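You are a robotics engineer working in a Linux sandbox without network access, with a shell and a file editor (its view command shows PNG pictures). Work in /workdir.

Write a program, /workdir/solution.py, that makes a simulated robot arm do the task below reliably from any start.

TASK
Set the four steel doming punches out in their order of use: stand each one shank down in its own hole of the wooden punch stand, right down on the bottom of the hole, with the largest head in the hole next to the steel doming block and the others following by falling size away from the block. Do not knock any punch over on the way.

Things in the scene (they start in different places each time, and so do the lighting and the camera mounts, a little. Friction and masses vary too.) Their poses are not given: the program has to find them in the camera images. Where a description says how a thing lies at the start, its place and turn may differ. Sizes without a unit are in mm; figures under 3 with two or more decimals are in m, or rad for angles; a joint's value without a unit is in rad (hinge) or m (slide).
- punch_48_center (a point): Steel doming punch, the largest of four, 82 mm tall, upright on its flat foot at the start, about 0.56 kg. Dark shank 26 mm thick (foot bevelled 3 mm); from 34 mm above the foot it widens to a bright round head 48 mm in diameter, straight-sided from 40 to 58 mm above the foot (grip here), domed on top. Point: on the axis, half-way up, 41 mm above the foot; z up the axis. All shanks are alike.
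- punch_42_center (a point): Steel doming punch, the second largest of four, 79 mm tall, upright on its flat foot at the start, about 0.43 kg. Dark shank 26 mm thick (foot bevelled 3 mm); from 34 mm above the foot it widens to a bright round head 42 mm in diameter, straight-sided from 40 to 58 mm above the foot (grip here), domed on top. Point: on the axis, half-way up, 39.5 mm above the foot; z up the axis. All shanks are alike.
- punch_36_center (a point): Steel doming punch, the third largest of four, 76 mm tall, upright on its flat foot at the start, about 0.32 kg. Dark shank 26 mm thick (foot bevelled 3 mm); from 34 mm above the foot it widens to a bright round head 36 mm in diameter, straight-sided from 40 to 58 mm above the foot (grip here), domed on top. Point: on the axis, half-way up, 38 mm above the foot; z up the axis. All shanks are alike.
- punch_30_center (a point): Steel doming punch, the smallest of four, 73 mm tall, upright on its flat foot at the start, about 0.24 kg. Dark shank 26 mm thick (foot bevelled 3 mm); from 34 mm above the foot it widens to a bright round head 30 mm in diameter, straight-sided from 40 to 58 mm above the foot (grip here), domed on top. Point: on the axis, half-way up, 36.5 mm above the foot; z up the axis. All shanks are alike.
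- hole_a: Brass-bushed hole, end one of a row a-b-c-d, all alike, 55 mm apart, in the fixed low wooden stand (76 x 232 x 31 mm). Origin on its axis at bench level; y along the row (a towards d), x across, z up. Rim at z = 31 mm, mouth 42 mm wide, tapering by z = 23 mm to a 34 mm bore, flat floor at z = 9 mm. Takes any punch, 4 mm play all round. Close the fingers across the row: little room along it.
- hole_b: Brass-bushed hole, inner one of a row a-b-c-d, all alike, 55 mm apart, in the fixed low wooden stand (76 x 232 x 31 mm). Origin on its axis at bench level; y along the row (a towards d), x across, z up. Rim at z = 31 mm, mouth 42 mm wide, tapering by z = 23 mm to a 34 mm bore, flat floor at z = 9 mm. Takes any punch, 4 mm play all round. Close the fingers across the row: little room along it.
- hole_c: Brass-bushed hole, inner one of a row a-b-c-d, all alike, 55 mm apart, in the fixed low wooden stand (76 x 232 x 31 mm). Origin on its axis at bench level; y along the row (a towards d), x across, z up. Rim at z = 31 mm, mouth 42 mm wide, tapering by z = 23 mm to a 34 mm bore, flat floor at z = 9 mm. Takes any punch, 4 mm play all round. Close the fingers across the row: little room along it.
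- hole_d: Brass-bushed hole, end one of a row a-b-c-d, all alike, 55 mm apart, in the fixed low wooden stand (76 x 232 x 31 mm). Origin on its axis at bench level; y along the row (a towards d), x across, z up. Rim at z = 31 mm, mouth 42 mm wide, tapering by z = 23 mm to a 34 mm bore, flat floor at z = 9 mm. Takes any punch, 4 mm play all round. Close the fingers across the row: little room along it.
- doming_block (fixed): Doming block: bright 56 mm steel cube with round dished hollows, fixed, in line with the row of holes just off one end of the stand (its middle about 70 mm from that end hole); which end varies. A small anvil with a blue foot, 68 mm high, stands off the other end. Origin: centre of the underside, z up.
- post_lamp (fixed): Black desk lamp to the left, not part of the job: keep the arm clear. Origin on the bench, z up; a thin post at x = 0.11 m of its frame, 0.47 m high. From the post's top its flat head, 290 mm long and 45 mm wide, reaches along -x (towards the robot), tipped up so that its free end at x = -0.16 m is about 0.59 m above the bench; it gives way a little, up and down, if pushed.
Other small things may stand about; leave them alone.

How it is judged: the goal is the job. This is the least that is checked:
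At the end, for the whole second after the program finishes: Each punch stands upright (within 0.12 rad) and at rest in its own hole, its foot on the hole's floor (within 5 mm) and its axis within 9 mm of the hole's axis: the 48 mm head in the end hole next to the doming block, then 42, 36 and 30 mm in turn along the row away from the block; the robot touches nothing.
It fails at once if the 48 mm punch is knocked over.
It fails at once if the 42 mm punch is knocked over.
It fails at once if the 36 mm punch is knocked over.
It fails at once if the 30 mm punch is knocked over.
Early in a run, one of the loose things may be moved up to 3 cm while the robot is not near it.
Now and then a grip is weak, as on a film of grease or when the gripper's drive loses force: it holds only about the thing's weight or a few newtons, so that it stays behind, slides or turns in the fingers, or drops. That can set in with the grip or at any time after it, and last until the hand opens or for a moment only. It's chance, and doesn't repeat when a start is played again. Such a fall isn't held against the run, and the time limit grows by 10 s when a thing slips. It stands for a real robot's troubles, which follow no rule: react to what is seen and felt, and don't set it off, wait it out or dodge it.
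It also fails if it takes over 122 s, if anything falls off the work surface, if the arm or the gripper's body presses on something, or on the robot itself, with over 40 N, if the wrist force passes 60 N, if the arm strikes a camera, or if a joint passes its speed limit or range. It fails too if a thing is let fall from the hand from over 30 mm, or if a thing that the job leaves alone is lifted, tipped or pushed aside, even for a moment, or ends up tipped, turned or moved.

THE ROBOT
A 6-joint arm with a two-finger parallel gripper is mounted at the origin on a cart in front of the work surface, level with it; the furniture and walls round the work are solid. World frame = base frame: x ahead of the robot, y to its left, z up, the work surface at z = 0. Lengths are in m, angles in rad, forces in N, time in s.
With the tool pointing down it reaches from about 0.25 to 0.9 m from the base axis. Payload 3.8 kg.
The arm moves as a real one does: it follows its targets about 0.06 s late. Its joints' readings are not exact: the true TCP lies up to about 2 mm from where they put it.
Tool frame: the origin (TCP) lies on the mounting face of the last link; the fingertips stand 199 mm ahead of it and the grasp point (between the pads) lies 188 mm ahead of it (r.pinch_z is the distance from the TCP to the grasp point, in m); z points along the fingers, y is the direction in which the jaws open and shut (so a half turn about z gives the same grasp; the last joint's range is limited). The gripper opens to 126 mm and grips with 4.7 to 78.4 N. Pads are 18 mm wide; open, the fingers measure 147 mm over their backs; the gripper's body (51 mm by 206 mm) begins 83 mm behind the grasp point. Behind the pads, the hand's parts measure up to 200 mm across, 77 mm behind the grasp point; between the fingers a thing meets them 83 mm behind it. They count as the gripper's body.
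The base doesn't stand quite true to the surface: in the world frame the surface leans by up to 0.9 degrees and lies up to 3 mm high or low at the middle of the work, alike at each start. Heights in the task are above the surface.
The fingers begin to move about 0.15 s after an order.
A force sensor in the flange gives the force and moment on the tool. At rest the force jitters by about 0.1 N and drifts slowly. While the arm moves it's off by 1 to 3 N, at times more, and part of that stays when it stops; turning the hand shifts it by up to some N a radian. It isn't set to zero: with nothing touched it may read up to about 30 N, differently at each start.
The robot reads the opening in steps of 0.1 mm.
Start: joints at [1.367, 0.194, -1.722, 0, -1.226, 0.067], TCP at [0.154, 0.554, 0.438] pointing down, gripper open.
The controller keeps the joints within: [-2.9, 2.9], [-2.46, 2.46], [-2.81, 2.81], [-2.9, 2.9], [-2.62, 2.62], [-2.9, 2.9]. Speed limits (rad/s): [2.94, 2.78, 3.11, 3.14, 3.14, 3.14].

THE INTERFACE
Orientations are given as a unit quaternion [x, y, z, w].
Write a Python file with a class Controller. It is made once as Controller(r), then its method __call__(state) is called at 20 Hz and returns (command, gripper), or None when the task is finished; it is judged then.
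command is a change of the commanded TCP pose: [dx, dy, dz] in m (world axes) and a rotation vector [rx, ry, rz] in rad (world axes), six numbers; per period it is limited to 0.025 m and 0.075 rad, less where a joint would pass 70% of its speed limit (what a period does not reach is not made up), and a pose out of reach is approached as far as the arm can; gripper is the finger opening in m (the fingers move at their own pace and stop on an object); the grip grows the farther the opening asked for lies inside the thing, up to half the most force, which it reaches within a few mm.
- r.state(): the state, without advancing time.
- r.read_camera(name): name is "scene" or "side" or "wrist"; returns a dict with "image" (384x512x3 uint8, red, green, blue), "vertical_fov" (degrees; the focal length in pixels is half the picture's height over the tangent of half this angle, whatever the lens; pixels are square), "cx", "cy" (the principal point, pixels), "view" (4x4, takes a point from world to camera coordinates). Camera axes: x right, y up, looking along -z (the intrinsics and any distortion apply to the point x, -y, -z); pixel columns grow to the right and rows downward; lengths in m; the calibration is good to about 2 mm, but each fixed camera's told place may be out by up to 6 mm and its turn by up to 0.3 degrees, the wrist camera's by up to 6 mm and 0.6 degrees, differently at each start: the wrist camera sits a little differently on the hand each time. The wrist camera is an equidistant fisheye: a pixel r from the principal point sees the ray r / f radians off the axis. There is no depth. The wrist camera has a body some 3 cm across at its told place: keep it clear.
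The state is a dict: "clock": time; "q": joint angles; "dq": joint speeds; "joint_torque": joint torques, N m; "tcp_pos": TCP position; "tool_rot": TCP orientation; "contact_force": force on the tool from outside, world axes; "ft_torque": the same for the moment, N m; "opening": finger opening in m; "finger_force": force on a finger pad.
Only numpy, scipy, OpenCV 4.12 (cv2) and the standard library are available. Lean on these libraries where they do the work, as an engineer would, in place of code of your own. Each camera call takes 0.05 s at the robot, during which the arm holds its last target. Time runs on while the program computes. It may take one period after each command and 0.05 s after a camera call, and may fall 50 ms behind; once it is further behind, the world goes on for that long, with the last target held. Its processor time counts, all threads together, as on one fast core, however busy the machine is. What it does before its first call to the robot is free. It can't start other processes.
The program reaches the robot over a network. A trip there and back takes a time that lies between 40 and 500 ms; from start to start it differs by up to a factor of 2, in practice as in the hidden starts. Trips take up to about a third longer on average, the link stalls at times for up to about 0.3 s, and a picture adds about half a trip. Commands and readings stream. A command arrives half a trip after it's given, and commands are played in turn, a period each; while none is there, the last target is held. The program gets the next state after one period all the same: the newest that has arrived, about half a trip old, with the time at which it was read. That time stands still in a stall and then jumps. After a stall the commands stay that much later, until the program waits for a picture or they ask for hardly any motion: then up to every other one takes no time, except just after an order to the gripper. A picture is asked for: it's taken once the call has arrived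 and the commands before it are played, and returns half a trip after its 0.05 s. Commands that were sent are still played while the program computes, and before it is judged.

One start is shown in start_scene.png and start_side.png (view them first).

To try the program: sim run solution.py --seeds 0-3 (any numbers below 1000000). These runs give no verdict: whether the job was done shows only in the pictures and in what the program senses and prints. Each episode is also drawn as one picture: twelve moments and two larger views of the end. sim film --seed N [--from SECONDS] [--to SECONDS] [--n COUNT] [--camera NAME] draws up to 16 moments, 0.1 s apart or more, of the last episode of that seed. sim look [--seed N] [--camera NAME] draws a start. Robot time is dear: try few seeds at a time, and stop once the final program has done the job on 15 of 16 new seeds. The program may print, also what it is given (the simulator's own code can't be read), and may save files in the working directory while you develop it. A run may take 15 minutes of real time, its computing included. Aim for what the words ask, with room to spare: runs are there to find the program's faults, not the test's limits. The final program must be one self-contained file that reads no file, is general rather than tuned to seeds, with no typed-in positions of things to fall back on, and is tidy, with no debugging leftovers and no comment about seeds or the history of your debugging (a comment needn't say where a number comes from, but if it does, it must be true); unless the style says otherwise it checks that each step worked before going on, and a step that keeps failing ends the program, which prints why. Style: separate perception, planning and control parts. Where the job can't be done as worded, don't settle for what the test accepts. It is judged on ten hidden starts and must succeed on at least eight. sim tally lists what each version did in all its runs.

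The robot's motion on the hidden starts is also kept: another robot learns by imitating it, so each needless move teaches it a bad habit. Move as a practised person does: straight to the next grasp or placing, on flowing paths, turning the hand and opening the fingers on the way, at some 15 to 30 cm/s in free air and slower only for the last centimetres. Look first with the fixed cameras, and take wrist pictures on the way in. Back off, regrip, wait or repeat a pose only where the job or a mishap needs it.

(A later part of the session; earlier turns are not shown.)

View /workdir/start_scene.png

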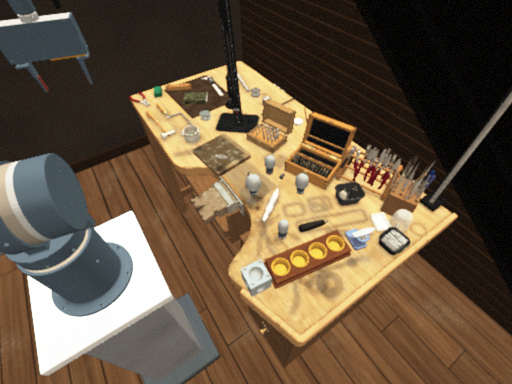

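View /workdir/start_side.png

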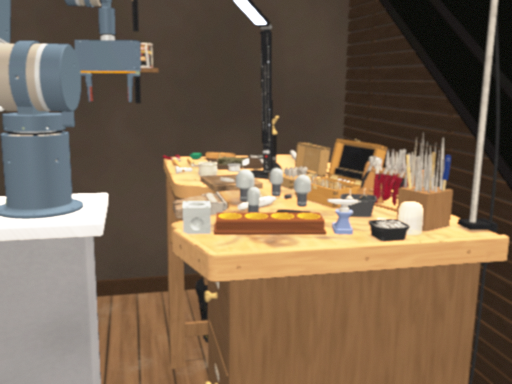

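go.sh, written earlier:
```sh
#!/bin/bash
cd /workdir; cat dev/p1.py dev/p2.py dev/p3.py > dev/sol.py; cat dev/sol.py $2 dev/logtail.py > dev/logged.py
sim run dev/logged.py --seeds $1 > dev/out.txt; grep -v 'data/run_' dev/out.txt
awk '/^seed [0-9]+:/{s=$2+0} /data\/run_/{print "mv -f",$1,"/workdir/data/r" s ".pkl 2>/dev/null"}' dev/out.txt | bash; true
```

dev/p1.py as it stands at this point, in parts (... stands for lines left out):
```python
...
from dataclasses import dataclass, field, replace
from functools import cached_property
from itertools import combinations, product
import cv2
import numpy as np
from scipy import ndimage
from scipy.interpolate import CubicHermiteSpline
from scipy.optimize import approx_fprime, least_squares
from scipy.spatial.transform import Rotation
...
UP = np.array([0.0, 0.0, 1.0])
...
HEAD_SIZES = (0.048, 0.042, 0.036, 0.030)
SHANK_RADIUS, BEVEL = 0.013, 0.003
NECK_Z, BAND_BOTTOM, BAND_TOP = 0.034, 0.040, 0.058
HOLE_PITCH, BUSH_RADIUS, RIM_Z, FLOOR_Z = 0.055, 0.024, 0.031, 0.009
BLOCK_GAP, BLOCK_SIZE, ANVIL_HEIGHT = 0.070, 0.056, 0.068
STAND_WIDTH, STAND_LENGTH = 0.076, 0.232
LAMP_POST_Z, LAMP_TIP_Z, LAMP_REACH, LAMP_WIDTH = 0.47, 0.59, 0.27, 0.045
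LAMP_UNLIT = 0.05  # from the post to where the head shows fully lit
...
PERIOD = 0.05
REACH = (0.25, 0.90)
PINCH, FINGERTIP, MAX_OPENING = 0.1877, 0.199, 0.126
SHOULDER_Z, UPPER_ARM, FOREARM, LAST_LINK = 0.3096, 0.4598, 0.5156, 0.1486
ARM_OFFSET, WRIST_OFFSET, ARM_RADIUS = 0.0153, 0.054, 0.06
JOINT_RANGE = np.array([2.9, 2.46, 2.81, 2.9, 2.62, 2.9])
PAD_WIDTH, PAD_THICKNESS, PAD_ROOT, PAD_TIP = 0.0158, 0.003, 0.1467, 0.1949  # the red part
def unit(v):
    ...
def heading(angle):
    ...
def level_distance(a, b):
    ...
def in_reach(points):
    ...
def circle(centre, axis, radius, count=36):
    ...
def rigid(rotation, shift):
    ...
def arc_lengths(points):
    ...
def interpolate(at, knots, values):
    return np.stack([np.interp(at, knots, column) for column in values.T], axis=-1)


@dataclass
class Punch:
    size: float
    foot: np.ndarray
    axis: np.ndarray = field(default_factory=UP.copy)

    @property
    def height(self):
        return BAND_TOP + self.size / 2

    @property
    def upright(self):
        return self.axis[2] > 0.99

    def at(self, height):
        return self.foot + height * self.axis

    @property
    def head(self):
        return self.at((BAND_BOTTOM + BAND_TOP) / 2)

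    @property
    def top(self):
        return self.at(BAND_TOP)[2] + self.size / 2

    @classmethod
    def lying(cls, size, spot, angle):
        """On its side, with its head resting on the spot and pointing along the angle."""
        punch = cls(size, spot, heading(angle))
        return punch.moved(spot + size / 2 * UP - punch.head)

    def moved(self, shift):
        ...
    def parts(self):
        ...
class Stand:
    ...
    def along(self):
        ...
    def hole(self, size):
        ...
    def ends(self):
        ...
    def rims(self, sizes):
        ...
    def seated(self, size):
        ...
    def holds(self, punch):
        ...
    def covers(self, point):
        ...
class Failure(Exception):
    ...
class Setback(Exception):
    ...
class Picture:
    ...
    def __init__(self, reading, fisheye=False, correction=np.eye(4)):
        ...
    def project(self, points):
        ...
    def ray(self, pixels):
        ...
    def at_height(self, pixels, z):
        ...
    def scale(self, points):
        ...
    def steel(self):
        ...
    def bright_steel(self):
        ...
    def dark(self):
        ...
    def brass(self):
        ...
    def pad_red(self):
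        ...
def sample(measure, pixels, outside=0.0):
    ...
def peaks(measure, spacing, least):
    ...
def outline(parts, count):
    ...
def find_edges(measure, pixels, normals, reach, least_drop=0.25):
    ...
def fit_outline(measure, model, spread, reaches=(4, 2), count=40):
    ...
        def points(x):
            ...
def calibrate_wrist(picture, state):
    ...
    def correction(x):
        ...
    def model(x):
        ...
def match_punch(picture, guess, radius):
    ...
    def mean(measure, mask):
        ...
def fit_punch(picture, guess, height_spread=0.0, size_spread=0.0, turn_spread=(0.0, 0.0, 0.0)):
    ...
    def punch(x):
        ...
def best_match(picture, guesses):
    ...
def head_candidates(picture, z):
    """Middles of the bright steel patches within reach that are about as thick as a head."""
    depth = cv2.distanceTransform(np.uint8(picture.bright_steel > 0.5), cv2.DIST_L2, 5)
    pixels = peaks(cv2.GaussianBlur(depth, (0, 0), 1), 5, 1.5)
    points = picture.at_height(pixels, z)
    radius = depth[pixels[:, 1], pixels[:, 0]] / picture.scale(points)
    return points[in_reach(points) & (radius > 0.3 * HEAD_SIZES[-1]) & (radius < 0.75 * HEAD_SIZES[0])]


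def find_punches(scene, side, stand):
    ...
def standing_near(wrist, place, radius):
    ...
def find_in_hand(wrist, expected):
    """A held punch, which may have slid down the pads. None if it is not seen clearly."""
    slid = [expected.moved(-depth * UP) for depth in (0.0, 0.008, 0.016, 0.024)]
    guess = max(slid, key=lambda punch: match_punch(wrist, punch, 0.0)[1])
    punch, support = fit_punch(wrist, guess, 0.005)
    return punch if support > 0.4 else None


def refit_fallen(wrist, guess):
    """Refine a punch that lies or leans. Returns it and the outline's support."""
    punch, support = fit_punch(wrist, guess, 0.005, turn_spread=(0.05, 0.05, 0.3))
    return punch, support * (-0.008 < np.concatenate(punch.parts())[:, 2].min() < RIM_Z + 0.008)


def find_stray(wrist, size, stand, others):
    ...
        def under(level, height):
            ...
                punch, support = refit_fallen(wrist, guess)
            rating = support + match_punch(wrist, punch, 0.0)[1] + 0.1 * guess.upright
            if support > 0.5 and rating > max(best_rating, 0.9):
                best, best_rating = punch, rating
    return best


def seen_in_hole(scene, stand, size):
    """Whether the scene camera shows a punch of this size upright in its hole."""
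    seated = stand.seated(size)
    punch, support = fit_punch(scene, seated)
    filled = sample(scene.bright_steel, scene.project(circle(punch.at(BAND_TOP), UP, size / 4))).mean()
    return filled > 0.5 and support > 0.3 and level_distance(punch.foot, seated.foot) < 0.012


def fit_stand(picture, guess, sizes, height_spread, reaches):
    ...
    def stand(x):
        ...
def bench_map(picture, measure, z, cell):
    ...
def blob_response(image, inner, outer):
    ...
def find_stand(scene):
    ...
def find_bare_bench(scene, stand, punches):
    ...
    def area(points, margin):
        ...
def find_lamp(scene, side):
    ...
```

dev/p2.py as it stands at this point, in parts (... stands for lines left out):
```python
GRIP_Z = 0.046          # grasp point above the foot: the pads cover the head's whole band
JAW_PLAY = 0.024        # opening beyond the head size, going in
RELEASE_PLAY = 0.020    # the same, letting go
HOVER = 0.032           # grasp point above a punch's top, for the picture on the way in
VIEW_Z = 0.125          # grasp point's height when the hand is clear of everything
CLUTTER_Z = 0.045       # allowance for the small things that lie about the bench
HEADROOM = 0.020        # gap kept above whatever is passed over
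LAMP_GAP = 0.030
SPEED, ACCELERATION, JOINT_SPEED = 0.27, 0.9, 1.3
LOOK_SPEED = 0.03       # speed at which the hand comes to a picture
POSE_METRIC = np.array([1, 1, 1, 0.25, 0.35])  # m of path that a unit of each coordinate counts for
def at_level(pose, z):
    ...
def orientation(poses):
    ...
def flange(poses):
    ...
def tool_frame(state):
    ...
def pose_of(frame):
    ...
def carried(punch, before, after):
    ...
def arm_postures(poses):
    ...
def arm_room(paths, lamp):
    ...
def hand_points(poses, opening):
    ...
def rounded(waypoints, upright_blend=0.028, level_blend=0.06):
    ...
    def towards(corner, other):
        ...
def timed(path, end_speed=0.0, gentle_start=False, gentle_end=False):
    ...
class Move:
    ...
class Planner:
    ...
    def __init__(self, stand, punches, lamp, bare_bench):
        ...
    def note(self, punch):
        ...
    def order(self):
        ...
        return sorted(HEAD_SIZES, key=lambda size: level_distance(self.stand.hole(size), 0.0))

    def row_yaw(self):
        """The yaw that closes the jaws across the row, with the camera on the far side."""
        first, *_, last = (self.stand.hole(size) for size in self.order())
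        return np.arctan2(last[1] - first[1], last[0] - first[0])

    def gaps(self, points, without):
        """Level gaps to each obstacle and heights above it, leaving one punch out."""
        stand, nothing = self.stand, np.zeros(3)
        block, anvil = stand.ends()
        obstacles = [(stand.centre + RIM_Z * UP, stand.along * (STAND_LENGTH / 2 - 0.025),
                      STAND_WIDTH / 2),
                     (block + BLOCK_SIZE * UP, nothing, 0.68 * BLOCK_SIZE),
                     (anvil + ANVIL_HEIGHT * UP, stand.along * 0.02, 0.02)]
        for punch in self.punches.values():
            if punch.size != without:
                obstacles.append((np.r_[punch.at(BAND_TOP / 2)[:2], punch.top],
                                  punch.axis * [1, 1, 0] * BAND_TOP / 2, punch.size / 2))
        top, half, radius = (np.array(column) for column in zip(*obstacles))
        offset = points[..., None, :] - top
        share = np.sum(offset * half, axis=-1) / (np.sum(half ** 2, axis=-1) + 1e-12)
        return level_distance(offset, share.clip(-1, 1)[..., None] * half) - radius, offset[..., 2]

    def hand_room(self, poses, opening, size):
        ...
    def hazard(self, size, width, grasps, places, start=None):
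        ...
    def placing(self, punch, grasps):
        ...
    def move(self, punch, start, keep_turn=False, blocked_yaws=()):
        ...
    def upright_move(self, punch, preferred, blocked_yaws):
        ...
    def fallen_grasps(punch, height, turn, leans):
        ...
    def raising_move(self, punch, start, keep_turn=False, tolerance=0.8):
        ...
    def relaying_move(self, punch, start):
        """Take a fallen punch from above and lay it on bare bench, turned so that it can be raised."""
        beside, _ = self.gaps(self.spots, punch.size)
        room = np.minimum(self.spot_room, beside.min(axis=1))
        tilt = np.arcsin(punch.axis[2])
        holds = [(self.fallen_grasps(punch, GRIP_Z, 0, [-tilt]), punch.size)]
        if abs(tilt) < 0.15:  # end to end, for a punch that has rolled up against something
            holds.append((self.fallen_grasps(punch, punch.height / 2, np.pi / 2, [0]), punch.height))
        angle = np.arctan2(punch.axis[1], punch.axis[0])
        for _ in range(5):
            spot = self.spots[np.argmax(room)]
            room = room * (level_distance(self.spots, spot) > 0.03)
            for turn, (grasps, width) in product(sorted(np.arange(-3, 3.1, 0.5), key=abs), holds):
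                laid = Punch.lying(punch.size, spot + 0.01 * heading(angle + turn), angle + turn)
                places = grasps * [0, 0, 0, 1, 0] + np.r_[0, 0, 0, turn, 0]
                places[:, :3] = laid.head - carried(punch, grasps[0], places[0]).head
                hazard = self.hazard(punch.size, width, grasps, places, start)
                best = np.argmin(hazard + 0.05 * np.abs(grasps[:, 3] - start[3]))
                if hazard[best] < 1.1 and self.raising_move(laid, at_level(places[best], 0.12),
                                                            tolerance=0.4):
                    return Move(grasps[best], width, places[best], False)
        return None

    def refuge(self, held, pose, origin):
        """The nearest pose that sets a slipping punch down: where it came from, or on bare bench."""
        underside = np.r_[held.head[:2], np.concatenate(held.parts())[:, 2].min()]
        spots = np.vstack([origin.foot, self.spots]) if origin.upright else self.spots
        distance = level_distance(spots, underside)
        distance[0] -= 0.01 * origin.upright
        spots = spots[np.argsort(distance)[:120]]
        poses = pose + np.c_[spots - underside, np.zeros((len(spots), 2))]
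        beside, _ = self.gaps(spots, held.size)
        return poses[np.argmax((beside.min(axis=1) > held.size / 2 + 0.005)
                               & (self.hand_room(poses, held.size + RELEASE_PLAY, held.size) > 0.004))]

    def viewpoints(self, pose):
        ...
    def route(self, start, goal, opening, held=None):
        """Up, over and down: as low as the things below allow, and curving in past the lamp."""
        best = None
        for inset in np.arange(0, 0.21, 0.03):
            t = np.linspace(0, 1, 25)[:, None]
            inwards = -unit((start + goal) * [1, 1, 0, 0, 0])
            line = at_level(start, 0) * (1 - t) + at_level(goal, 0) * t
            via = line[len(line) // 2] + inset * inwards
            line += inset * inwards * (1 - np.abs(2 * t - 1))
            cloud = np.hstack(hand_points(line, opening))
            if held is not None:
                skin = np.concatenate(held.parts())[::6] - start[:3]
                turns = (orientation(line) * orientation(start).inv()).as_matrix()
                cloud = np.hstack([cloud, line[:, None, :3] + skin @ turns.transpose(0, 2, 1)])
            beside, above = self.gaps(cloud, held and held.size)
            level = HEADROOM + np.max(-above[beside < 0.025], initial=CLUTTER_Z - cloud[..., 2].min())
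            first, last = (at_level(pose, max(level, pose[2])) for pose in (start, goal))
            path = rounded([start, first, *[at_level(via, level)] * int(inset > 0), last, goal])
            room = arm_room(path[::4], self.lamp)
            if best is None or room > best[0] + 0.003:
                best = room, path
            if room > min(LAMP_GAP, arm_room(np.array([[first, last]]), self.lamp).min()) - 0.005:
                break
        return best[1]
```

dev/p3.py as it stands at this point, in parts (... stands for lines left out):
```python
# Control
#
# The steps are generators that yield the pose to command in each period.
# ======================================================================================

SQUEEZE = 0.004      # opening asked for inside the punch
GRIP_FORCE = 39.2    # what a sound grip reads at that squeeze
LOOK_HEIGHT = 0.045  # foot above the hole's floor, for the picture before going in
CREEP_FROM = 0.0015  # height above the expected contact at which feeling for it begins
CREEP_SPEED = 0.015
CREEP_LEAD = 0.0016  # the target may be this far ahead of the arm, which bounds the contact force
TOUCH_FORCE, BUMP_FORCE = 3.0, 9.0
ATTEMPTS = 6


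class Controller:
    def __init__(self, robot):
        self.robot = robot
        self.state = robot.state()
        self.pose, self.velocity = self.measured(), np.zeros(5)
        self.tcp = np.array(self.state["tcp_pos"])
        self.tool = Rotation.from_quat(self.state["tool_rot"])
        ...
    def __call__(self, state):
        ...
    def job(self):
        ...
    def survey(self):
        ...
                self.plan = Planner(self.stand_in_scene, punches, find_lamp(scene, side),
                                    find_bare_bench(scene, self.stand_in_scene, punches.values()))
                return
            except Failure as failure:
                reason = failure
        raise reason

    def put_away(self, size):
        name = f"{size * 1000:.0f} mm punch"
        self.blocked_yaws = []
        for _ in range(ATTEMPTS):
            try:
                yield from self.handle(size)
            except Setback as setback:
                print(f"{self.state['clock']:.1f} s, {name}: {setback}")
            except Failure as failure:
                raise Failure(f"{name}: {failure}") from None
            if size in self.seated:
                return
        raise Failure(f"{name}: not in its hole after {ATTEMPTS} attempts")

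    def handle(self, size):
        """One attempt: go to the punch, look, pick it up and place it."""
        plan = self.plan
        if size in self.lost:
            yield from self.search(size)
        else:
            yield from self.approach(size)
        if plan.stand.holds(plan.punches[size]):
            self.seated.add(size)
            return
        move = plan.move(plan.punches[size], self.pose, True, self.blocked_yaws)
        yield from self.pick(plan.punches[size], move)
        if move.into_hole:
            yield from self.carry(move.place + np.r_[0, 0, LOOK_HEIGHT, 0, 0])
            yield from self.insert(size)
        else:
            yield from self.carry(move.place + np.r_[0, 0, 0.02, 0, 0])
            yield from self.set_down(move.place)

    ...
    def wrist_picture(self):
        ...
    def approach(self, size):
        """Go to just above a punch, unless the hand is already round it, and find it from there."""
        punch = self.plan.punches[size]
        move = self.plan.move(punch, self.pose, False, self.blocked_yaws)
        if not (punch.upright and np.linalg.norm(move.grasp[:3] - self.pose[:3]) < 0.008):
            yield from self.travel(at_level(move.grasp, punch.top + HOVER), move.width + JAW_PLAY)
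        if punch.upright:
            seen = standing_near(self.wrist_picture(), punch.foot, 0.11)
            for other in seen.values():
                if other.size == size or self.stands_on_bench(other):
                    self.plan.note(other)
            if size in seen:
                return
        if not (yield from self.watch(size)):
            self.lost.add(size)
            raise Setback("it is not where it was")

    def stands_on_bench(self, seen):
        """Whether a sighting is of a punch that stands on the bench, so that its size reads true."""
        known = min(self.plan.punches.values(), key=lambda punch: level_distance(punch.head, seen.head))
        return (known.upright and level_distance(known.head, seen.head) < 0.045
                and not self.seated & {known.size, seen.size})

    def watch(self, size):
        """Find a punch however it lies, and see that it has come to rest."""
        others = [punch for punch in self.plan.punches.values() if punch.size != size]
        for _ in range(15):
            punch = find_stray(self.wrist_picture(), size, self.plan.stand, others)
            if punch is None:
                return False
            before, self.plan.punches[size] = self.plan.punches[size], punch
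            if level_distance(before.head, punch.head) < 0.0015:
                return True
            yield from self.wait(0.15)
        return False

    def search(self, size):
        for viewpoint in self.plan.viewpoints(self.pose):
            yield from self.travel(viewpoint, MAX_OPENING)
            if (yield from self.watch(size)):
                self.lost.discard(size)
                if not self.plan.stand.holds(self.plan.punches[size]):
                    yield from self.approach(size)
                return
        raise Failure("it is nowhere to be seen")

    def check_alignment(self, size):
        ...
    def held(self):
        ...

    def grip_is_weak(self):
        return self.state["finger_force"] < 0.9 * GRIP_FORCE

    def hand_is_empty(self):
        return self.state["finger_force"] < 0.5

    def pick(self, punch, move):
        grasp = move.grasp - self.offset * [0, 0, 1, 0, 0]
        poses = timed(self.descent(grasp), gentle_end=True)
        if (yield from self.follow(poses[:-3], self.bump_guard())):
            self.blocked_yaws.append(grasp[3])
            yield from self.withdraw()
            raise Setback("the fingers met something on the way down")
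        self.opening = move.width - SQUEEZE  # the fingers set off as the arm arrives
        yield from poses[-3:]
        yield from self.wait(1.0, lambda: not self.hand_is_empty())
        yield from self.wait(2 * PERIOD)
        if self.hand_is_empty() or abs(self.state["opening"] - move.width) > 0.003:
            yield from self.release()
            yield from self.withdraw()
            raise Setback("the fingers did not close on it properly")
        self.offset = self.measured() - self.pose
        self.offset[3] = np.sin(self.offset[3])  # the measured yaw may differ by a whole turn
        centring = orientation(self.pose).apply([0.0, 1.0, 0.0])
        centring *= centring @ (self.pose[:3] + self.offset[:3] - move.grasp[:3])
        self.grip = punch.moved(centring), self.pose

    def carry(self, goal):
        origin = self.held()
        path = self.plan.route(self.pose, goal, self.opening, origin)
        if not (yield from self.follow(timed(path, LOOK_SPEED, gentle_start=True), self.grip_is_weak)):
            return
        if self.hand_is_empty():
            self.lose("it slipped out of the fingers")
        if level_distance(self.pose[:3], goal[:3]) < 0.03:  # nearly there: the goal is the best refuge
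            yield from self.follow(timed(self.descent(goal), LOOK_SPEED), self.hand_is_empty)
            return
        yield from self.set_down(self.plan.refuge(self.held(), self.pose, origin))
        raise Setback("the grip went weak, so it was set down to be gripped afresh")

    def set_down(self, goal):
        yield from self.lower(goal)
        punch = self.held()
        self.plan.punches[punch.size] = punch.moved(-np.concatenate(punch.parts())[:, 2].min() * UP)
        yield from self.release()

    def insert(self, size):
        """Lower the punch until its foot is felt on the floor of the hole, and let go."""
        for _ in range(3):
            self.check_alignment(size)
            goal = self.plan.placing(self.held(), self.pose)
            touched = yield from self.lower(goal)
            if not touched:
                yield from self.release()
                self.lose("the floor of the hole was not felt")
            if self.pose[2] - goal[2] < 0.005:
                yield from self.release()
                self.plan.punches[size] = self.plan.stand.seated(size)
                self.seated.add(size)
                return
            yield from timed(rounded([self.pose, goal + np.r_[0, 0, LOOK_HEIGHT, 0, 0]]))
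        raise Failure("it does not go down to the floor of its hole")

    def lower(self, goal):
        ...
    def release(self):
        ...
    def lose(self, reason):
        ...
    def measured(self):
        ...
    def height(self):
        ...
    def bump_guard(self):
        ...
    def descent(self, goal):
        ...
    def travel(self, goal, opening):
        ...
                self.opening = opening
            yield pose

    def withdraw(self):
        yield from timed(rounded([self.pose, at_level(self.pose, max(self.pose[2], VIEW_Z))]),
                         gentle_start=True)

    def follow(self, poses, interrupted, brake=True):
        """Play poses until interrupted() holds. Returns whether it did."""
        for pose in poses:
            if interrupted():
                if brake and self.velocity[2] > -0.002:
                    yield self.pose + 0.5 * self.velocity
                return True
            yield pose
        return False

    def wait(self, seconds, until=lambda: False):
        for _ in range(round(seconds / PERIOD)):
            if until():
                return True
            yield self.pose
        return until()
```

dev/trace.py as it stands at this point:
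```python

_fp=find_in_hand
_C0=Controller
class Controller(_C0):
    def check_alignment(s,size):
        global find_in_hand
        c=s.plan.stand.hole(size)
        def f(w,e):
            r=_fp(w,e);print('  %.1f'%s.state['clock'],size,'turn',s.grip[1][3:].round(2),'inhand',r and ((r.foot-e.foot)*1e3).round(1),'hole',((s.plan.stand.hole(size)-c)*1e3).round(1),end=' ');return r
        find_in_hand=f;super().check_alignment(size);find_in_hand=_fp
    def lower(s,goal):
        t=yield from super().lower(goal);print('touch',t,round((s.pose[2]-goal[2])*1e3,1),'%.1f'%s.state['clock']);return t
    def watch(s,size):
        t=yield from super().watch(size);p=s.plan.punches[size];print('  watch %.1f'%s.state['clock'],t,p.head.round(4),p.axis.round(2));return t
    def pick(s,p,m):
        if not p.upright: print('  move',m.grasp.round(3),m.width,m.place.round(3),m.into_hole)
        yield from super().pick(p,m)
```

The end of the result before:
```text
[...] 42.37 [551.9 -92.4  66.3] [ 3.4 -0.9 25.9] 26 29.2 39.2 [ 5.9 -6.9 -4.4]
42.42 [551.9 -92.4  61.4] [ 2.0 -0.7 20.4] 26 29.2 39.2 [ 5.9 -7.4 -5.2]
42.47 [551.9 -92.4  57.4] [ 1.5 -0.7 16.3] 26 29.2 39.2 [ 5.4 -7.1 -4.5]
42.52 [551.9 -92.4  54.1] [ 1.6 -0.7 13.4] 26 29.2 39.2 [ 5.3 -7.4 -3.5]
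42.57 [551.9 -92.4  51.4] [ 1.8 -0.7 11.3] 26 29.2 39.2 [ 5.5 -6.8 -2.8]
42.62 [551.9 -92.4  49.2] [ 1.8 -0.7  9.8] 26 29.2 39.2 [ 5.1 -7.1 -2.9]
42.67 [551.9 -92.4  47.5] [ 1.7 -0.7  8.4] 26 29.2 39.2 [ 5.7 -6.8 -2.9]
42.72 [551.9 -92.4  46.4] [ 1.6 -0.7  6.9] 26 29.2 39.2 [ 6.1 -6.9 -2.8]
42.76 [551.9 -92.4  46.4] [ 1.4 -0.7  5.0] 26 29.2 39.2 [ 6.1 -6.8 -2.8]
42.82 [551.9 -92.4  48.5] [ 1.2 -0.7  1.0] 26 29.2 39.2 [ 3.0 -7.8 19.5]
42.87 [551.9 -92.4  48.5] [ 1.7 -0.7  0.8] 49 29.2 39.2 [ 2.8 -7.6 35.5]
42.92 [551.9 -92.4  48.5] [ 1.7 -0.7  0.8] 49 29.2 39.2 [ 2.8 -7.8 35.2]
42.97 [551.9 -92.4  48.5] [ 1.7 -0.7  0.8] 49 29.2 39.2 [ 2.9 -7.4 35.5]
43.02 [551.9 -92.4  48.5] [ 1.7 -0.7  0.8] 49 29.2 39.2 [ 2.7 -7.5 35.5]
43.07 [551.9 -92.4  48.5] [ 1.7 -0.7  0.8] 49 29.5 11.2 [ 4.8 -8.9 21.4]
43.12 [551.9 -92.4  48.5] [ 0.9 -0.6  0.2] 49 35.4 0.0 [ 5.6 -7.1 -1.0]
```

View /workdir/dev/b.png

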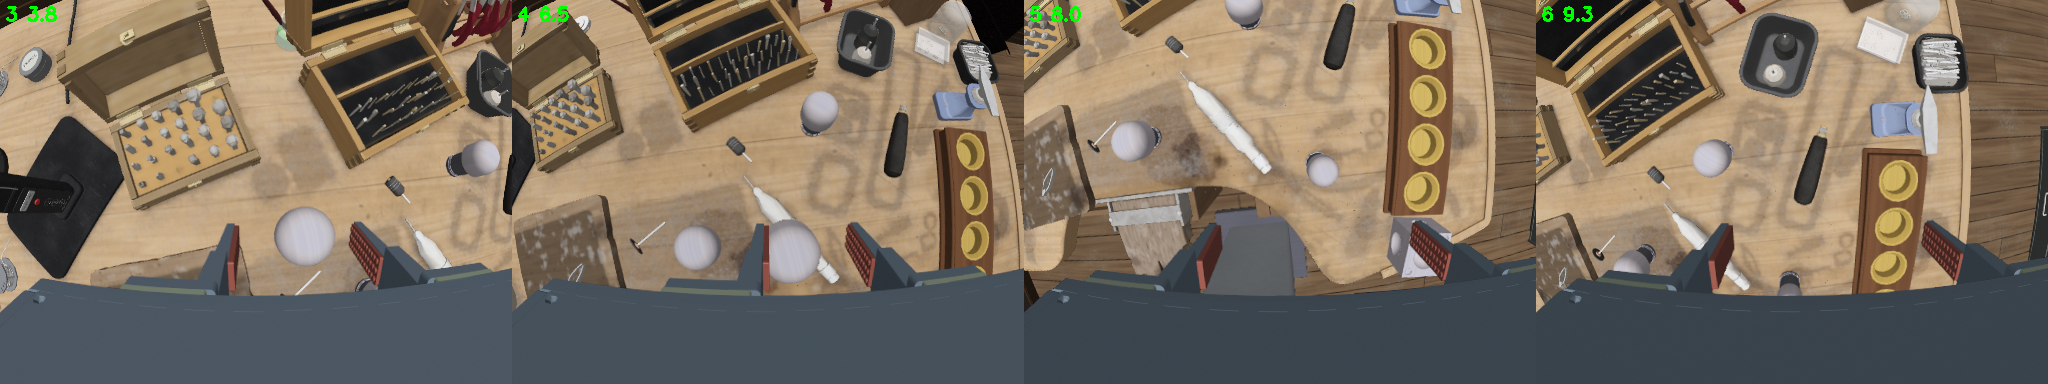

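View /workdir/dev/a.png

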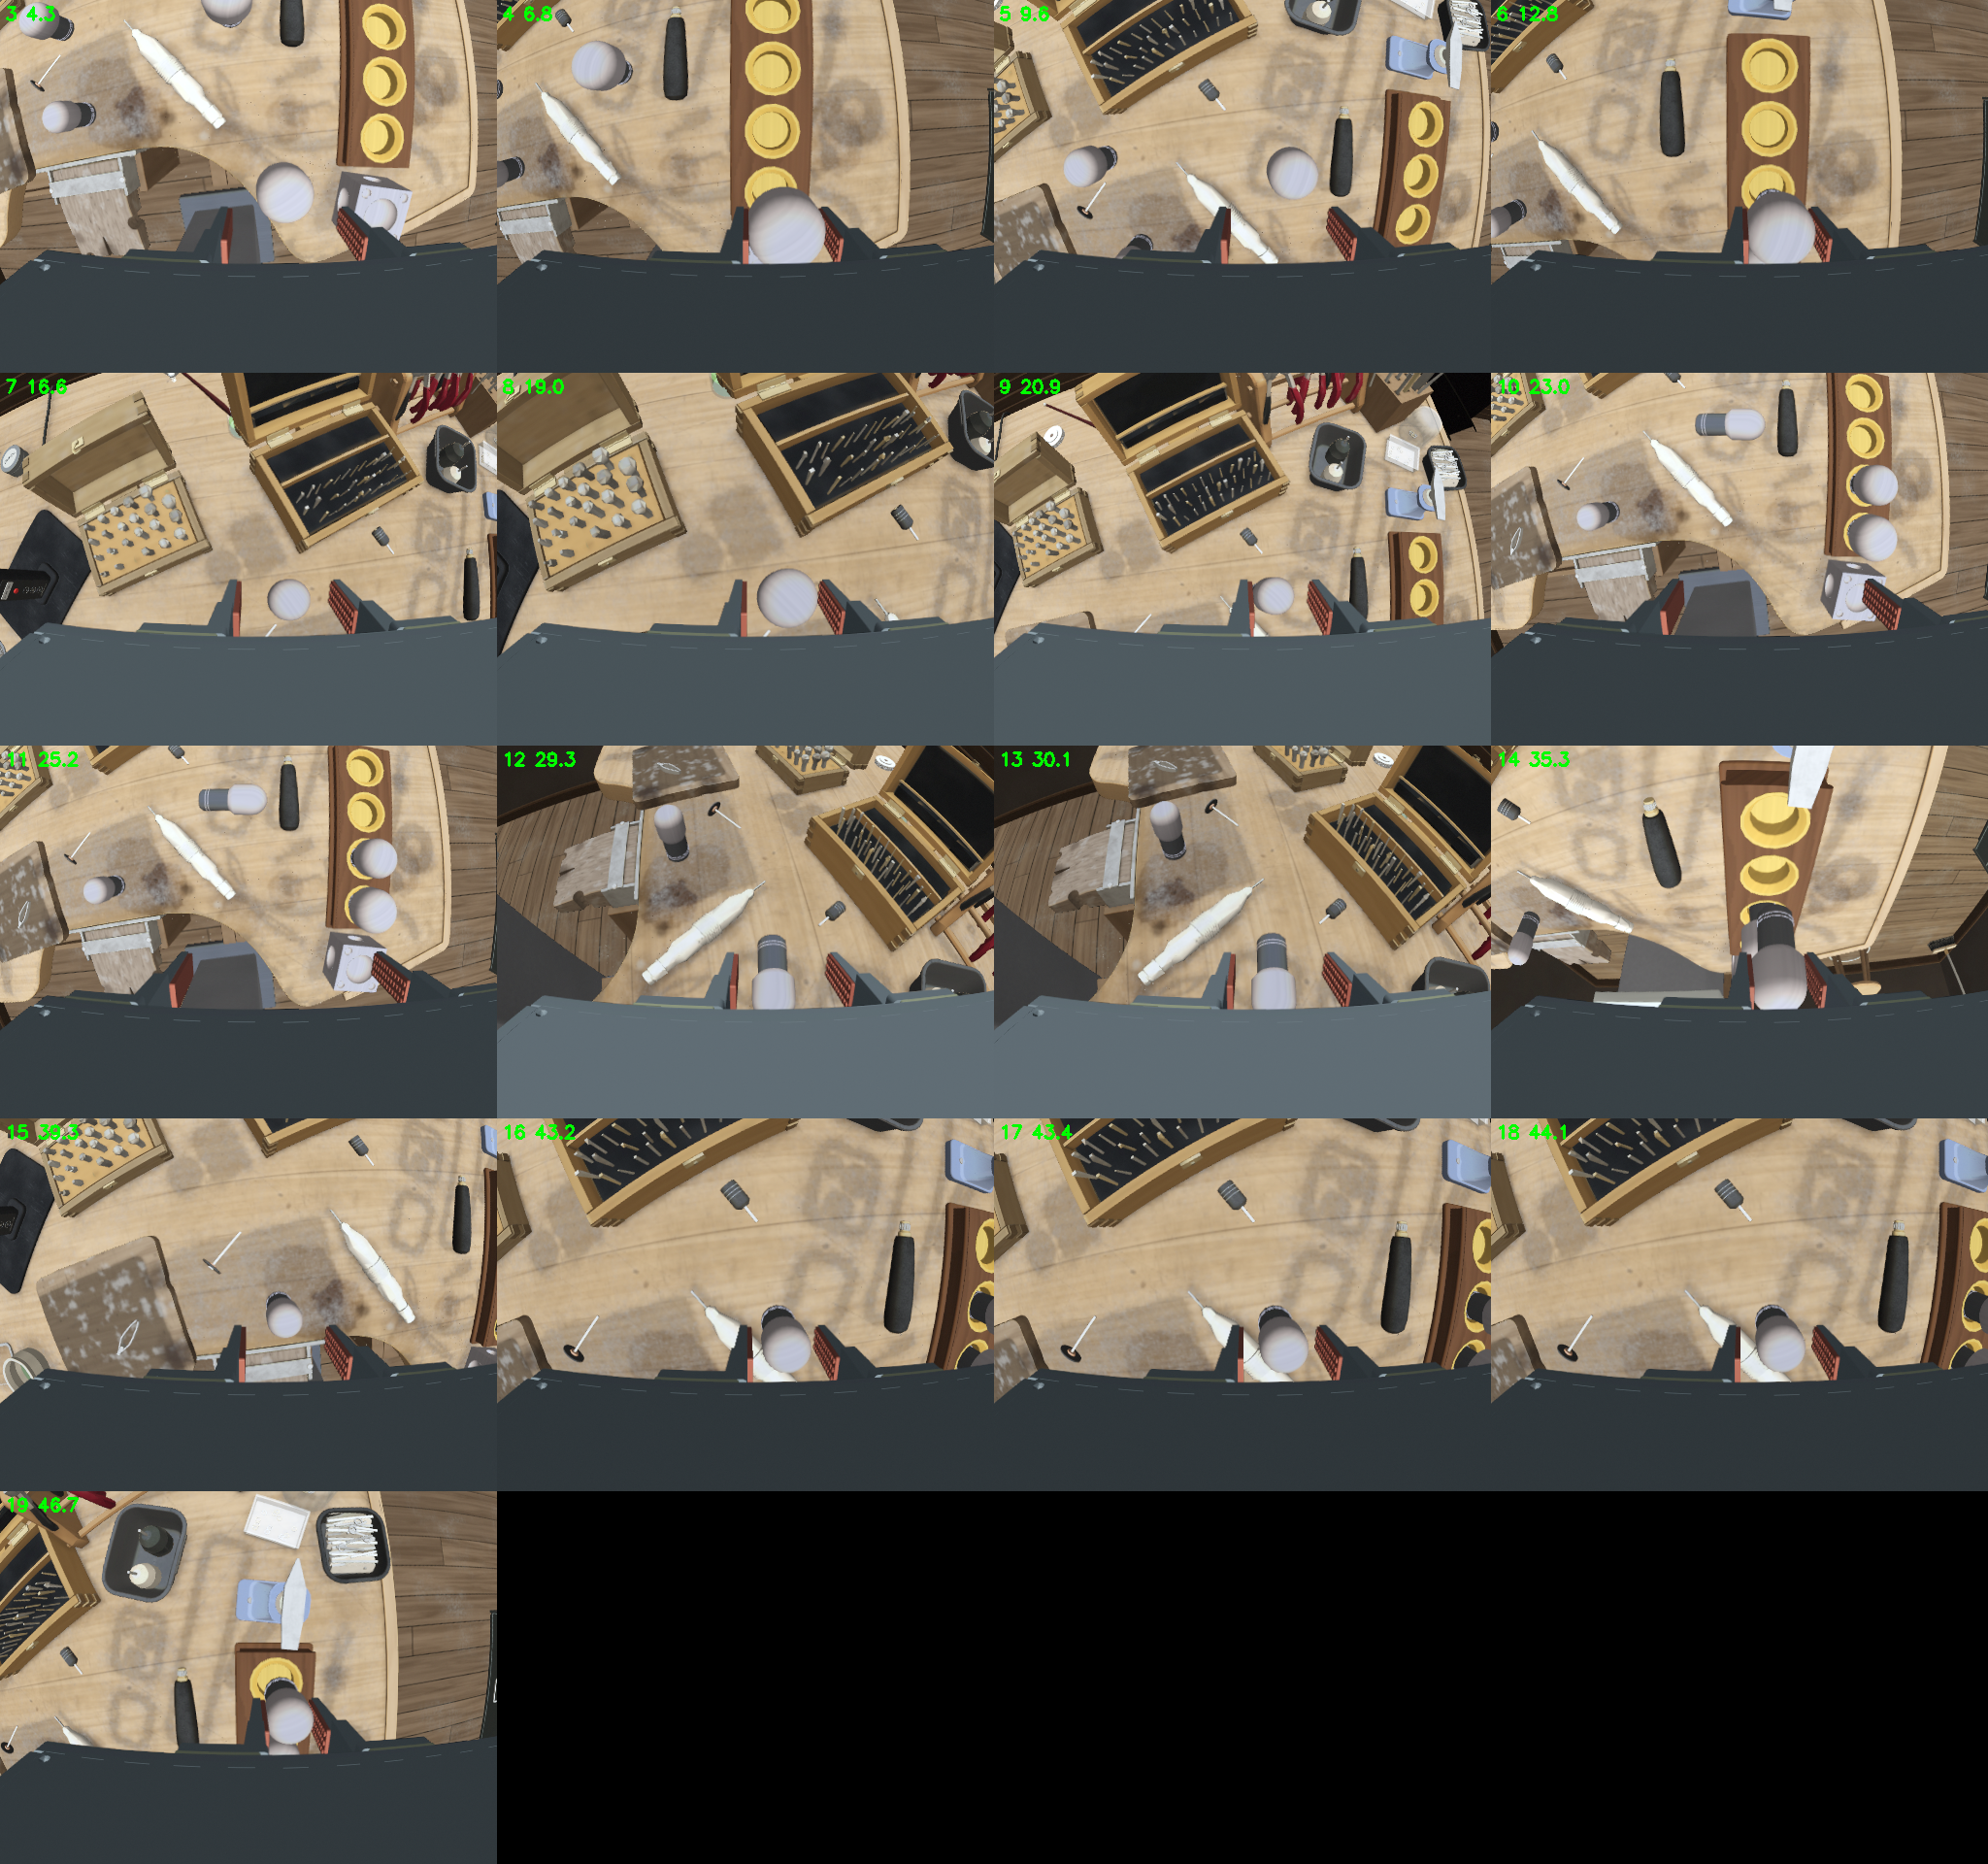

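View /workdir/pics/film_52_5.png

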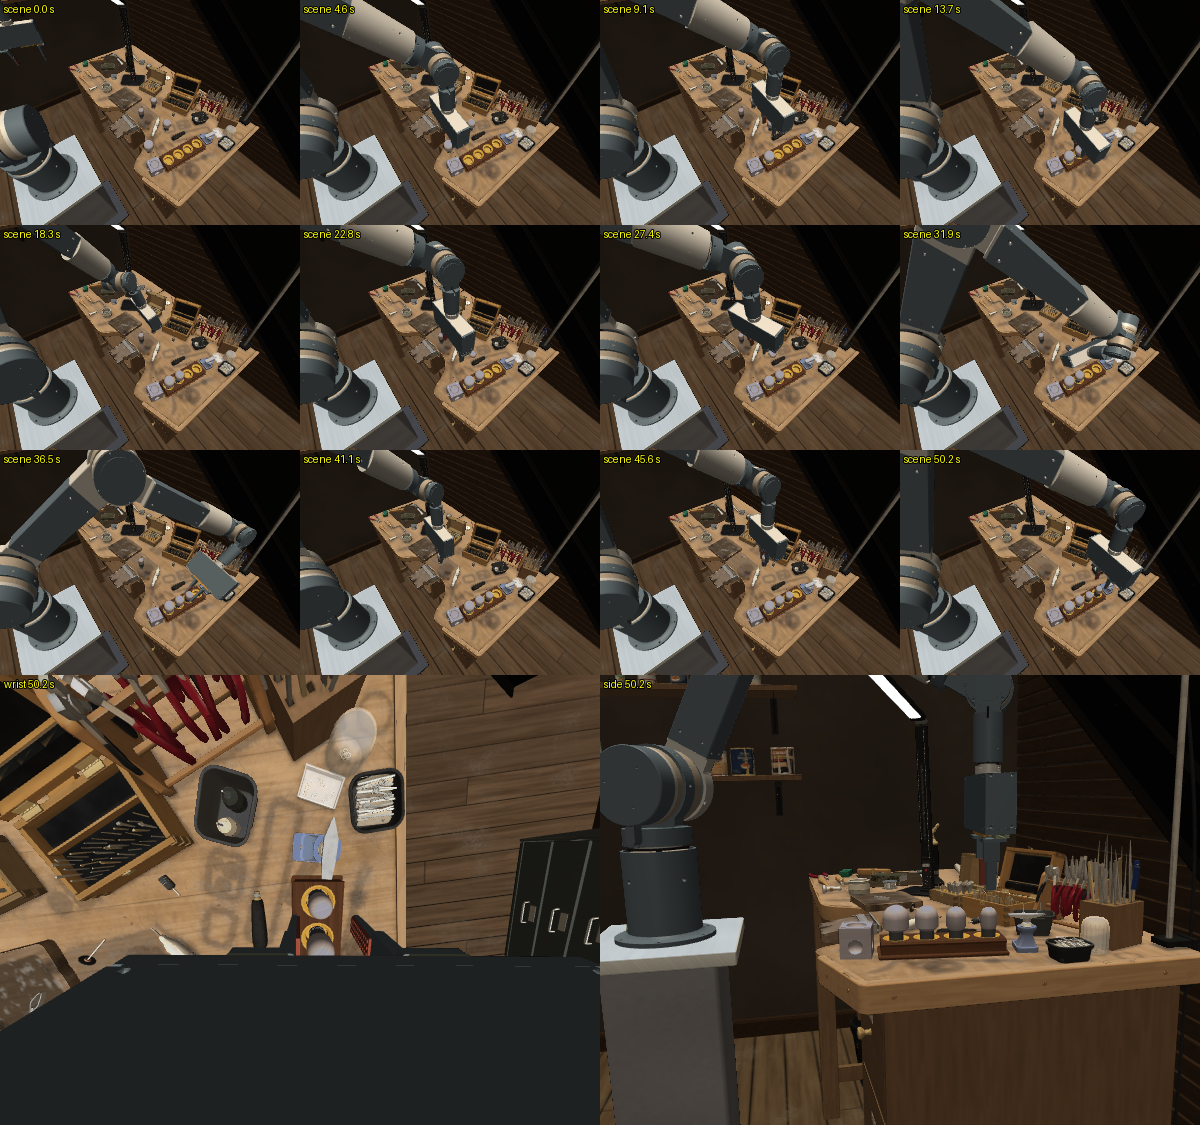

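```bash
cd /workdir; python3 - <<'E'
def rep(s,a,b):
    assert a in s,a
    return s.replace(a,b)
s=open('dev/p1.py').read()
s=rep(s,'''        """On its side, with its head resting on the spot and pointing along the angle."""
        punch = cls(size, spot, heading(angle))
        return punch.moved(spot + size / 2 * UP - punch.head)
''','''        """Resting on the edges of foot and head, the head over the spot, pointing along the angle."""
        axis = unit(heading(angle) + (size / 2 - SHANK_RADIUS) / (BAND_BOTTOM - BEVEL) * UP)
        punch = cls(size, spot + (size / 2 * np.hypot(*axis[:2]) - BAND_BOTTOM * axis[2]) * UP, axis)
        return punch.moved((spot - punch.head) * [1, 1, 0])
''')
s=rep(s,'''    @classmethod
''','''    @property
    def bottom(self):
        return np.concatenate(self.parts())[:, 2].min()

    @classmethod
''')
a=s.index('def refit_fallen');b=s.index('def seen_in_hole')
s=s[:a]+'''def resting_guesses(wrist, point, size, stand):
    """Groups of ways in which a punch may rest with its head on the line of sight to a point."""
    pixel = wrist.project(point)

    def under(level, height):
        return wrist.at_height(pixel, level + height) - height * UP

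    on_stand = stand.covers(under(FLOOR_Z, BAND_TOP))
    for level in (0.0, RIM_Z) if on_stand else (0.0,):
        yield [Punch(size, under(level, BAND_TOP))]
        yield [Punch.lying(size, under(level, size / 2) - 0.008 * heading(angle), angle)
               for angle in np.linspace(0, 2 * np.pi, 12, endpoint=False)]
    if on_stand:
        floor = min((stand.seated(s).foot for s in HEAD_SIZES), key=lambda f: level_distance(f, point))
        yield [Punch(size, under(floor[2], BAND_TOP))]
        yield [Punch(size, floor, unit(wrist.at_height(pixel, floor[2] + BAND_TOP) - floor))]


def find_stray(wrist, size, stand, others, near=None):
    """A punch that stands, lies or leans in a hole, near a point or anywhere. None if not seen."""
    def miss(point, head):
        return level_distance(wrist.at_height(wrist.project(point), head[2]), head)

    matches = [best_match(wrist, guesses) for point in head_candidates(wrist, BAND_BOTTOM)
               if all(miss(point, other.head) > 0.015 for other in others)
               and (near is None or miss(point, near) < 0.06)
               for guesses in resting_guesses(wrist, point, size, stand)]
    best, best_rating = None, 0.9
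    for guess, _ in sorted(matches, key=lambda match: -match[1])[:8]:
        if guess.upright:
            punch, support = fit_punch(wrist, replace(guess, axis=UP), 0.002)
            plausible = abs(punch.bottom - guess.bottom) < 0.007
        else:  # it may have come to lie across some small thing
            punch, support = fit_punch(wrist, guess, 0.005, turn_spread=(0.05, 0.05, 0.3))
            plausible = -0.008 < punch.bottom < guess.bottom + 0.016
        rating = support + match_punch(wrist, punch, 0.0)[1] + 0.1 * guess.upright
        if plausible and support > 0.5 and rating > best_rating:
            best, best_rating = punch, rating
    return best


'''+s[b:]
s=rep(s,'''    return points[in_reach(points) & (radius > 0.3 * HEAD_SIZES[-1]) & (radius < 0.75 * HEAD_SIZES[0])]
''','''    head_like = (radius > 0.3 * min(HEAD_SIZES)) & (radius < 0.75 * max(HEAD_SIZES))
    distinct = []
    for point in points[head_like & in_reach(points) & (picture.ray(pixels)[:, 2] < 0)]:
        if all(level_distance(point, other) > 0.01 for other in distinct):
            distinct.append(point)
    return distinct
''')
open('dev/p1.py','w').write(s)

s=open('dev/p2.py').read()
s=rep(s,'''    def gaps(self, points, without):
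        """Level gaps to each obstacle and heights above it, leaving one punch out."""''','''    def gaps(self, points, without, drift=0.0):
        """Level gaps to each obstacle and heights above it, leaving one punch out.

        Punches still on the bench are taken to have moved by up to `drift`.
        """''')
s=rep(s,'''* BAND_TOP / 2, punch.size / 2))''','''* BAND_TOP / 2,
                                  punch.size / 2 + (0.0 if stand.holds(punch) else drift)))''')
s=rep(s,"self.gaps(cloud, held and held.size)","self.gaps(cloud, held and held.size, drift=0.03)")
s=rep(s,"beside < 0.025","beside < 0.015")
s=rep(s,'''        tilt = np.arcsin(punch.axis[2])
        holds = [(self.fallen_grasps(punch, GRIP_Z, 0, [-tilt]), punch.size)]
        if abs(tilt) < 0.15:''','''        extra_tilt = np.arcsin(punch.axis[2]) - np.arcsin(Punch.lying(punch.size, UP, 0.0).axis[2])
        holds = [(self.fallen_grasps(punch, GRIP_Z, 0, [-extra_tilt]), punch.size)]
        if abs(punch.axis[2]) < 0.35:''')
s=rep(s,"np.concatenate(held.parts())[:, 2].min()","held.bottom")
open('dev/p2.py','w').write(s)

s=open('dev/p3.py').read()
s=rep(s,"LOOK_HEIGHT = 0.045","LOOK_HEIGHT = 0.050")
a=s.index("    def carry(");b=s.index("    def insert(")
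s=s[:a]+'''    def carry(self, goal):
        """Take the held punch to the goal; while the grip is weak, make for the nearest refuge."""
        origin = self.held()
        while True:
            path = self.plan.route(self.pose, goal, self.opening, self.held())
            if not (yield from self.follow(timed(path, LOOK_SPEED, gentle_start=True),
                                           self.grip_is_weak)):
                return
            if level_distance(self.pose[:3], goal[:3]) < 0.03:  # the goal itself is the nearest
                if not (yield from self.follow(timed(self.descent(goal), LOOK_SPEED),
                                               self.hand_is_empty)):
                    return
            elif self.is_slipping():
                path = self.descent(self.plan.refuge(self.held(), self.pose, origin))
                if not (yield from self.follow(timed(path, gentle_end=True),
                                               lambda: not self.is_slipping())):
                    yield from self.leave_on_bench()
                    raise Setback("the grip went weak, so it was set down to be gripped afresh")
            if self.hand_is_empty():
                self.lose("it slipped out of the fingers")
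            self.report(origin.size, "the grip went weak for a moment")

    def leave_on_bench(self):
        punch = self.held()
        self.plan.punches[punch.size] = punch
        yield from self.release()

'''+s[b:]
s=rep(s,"            yield from self.set_down(move.place)\n","            yield from self.lower(move.place)\n            yield from self.leave_on_bench()\n")
s=rep(s,'''    def pick(self''','''    def is_slipping(self):
        return self.grip_is_weak() and not self.hand_is_empty()

    def pick(self''')
a=s.index("    def put_away(");b=s.index("    def handle(")
s=s[:a]+'''    def put_away(self, size):
        self.blocked_yaws = []
        for _ in range(ATTEMPTS):
            try:
                yield from self.handle(size)
            except Setback as setback:
                self.report(size, setback)
            except Failure as failure:
                raise Failure(f"{punch_name(size)}: {failure}") from None
            if size in self.seated:
                return
        raise Failure(f"{punch_name(size)}: not in its hole after {ATTEMPTS} attempts")

    def report(self, size, event):
        print(f"{self.state['clock']:.1f} s, {punch_name(size)}: {event}")

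'''+s[b:]
s=rep(s,'''class Controller:''','''def punch_name(size):
    return f"{size * 1000:.0f} mm punch"


class Controller:''')
s=rep(s,'''        for _ in range(15):
            punch = find_stray(self.wrist_picture(), size, self.plan.stand, others)
            if punch is None:
                return False
            before, self.plan.punches[size] = self.plan.punches[size], punch
            if level_distance(before.head, punch.head) < 0.0015:
                return True
            yield from self.wait(0.15)
''','''        for _ in range(15):
            punch = find_stray(self.wrist_picture(), size, self.plan.stand, others, near)
            if punch is None:
                return False
            self.plan.punches[size] = punch
            if near is not None and level_distance(near, punch.head) < 0.0015:
                return True
            near = punch.head
            yield from self.wait(0.2)
''')
s=rep(s,"def watch(self, size):","def watch(self, size, near=None):")
s=rep(s,"if not (yield from self.watch(size)):","if not (yield from self.watch(size, punch.head)):")
s=rep(s,'''MAX_OPENING)
''','''MAX_OPENING)
            yield from self.wait(1.0, lambda: self.state["opening"] > 0.9 * MAX_OPENING)
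''')
s=rep(s,'''        yield from self.wait(1.0, lambda: not self.hand_is_empty())
        yield from self.wait(2 * PERIOD)
''','''        yield from self.wait(1.5, lambda: not self.hand_is_empty())
        yield from self.wait(0.1, lambda: not self.grip_is_weak())  # the force takes a period to build
''')
s=rep(s,'''        for _ in range(round(seconds / PERIOD)):
            if until():
                return True
            yield self.pose
        return until()
''','''        """Hold still for a time or until a condition holds. Returns whether it does."""
        end = self.state["clock"] + seconds
        while self.state["clock"] < end and not until():
            yield self.pose
        return until()
''')
s=rep(s,"interrupted, brake=True):","interrupted):")
s=rep(s,"if brake and self.velocity[2] > -0.002:\n","if self.velocity[2] > -0.002:  # ease off, but stop dead on the way down\n")
open('dev/p3.py','w').write(s)
E
sed -i 's/def watch(s,size):/def watch(s,size,near=None):/; s/super().watch(size)/super().watch(size,near)/' dev/trace.py
sed -i 's/DROP_AT=.42/DROP_AT=.68/' dev/drop.py; dev/go.sh 7-9 "dev/trace.py dev/drop.py"; sed -i 's/DROP_AT=.68/DROP_AT=.9/' dev/drop.py; dev/go.sh 10 "dev/trace.py dev/drop.py"; for s in 7 8 9 10; do cp data/r$s.pkl data/d$s.pkl; done
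```

```text
seed 7: ran (47.39 s, 2.18 s of it while the program computed)
  peaks (forces smoothed over 0.04 s; joint_speed as a share of its limit): {'wrist_N': 20.31, 'joint_speed': 0.41}
  printed:
    INJECT drop 0.03 7.1917
    7.5 s, 30 mm punch: it slipped out of the fingers
      watch 8.6 False [ 0.3851 -0.1735  0.0124] [-0.98  0.17  0.11]
      watch 9.8 True [ 0.4038 -0.1133  0.0129] [-0.92  0.39  0.08]
      watch 11.1 True [ 0.4045 -0.114   0.013 ] [-0.91  0.39  0.09]
      move [ 0.407 -0.115  0.019 -0.407 -0.034] 0.03 [ 0.646 -0.149  0.022 -1.907  0.   ] False
    touch True -3.9 16.8
      watch 19.3 True [ 0.6467 -0.1463  0.0148] [0.34 0.94 0.05]
      move [ 0.647 -0.146  0.019 -1.921  0.6  ] 0.03 [ 0.429 -0.263  0.058 -0.155 -0.923] True
      24.1 0.03 turn [-1.92  0.6 ] inhand [0.3 0.1 1.5] hole [0. 0. 0.] touch True -1.4 25.3
      31.7 0.036 turn [0.05 0.2 ] inhand [-0.9 -0.2 -4.5] hole [ 2.1 -0.4  0.3] touch True -2.4 33.0
      38.1 0.042 turn [-0.15  0.  ] inhand [-0.7 -0.2 -1.2] hole [0. 0. 0.] touch True 0.2 39.2
    touch True -1.7 45.0
    Done: all four punches stand in their holes.
seed 8: ran (18.63 s, 1.57 s of it while the program computed)
  peaks (forces smoothed over 0.04 s; joint_speed as a share of its limit): {'wrist_N': 18.78, 'joint_speed': 0.25}
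  printed:
      6.8 0.048 turn [-0.03  0.  ] inhand [-0.2 -0.1 -0.1] hole [-3.9  3.3  0. ] touch True -0.4 8.0
    INJECT drop 0.042 13.1083
    13.4 s, 42 mm punch: it slipped out of the fingers
      watch 14.0 False [0.6007 0.0386 0.0497] [0. 0. 1.]
      watch 15.3 False [0.6007 0.0386 0.0497] [0. 0. 1.]
      watch 16.8 False [0.6007 0.0386 0.0497] [0. 0. 1.]
    Stopped: 42 mm punch: it is nowhere to be seen
seed 9: ran (47.15 s, 2.41 s of it while the program computed)
  peaks (forces smoothed over 0.04 s; joint_speed as a share of its limit): {'wrist_N': 17.94, 'joint_speed': 0.41}
  printed:
      7.0 0.048 turn [-0.03  0.  ] inhand [-0.2 -0.3 -0.1] hole [ 3.1 -2.9 -0. ] touch True -0.6 8.2
    INJECT drop 0.042 13.1833
    13.5 s, 42 mm punch: it slipped out of the fingers
      watch 15.4 False [ 0.5179 -0.2625  0.0486] [0. 0. 1.]
      watch 17.2 True [ 0.5657 -0.1604  0.0216] [0.97 0.01 0.24]
      watch 18.4 True [ 0.5654 -0.1607  0.0223] [0.98 0.01 0.21]
      move [ 0.562 -0.161  0.022  0.013 -0.003] 0.042 [ 0.548 -0.17   0.022 -0.987  0.   ] False
    touch True -1.3 22.6
      watch 24.8 True [ 0.5508 -0.1724  0.0226] [ 0.54 -0.81  0.21]
      move [ 0.551 -0.172  0.023 -0.984 -0.7  ] 0.042 [ 0.493 -0.302  0.058 -0.03   0.663] True
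      29.4 0.042 turn [-0.98 -0.7 ] inhand [0.6 0.2 1.3] hole [-1.6 -0.4 -0.3] touch True -1.5 31.4
      37.6 0.036 turn [-0.03  0.  ] inhand [-0.2 -0.5 -0.3] hole [0. 0. 0.] touch True -1.3 39.2
      43.3 0.03 turn [-0.03  0.  ] inhand [-1.  -0.7 -1.4] hole [0. 0. 0.] touch True -0.4 44.6
    Done: all four punches stand in their holes.
seed 7 drawn, picture: /workdir/pics/film_55_7.png
seed 8 drawn, picture: /workdir/pics/film_55_8.png
seed 9 drawn, picture: /workdir/pics/film_55_9.png
3 run
seed 10: ran (31.32 s, 0.82 s of it while the program computed)
  peaks (forces smoothed over 0.04 s; joint_speed as a share of its limit): {'wrist_N': 20.12, 'joint_speed': 0.28}
  printed:
      7.1 0.03 turn [-0.17  0.  ] inhand [-0.5 -0.5 -0.9] hole [-2.4 -3.9  0.3] touch True -1.5 8.5
    INJECT drop 0.036 14.35
      14.6 0.036 turn [-0.17  0.35] inhand [  3.   -1.7 -37.6] hole [-0.8 -0.2  0.3] 14.8 s, 36 mm punch: it slipped out of the fingers on the way down
      watch 16.0 True [ 0.4955 -0.2997  0.055 ] [0. 0. 1.]
      20.4 0.042 turn [-0.17  0.  ] inhand [-0.3 -0.2 -0.1] hole [0. 0. 0.] touch True -1.6 21.8
      27.6 0.048 turn [-0.17  0.  ] inhand [-0.6 -0.  -1.5] hole [0. 0. 0.] touch True 0.4 28.9
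    Done: all four punches stand in their holes.
seed 10 drawn, picture: /workdir/pics/film_56_10.png
1 run
```

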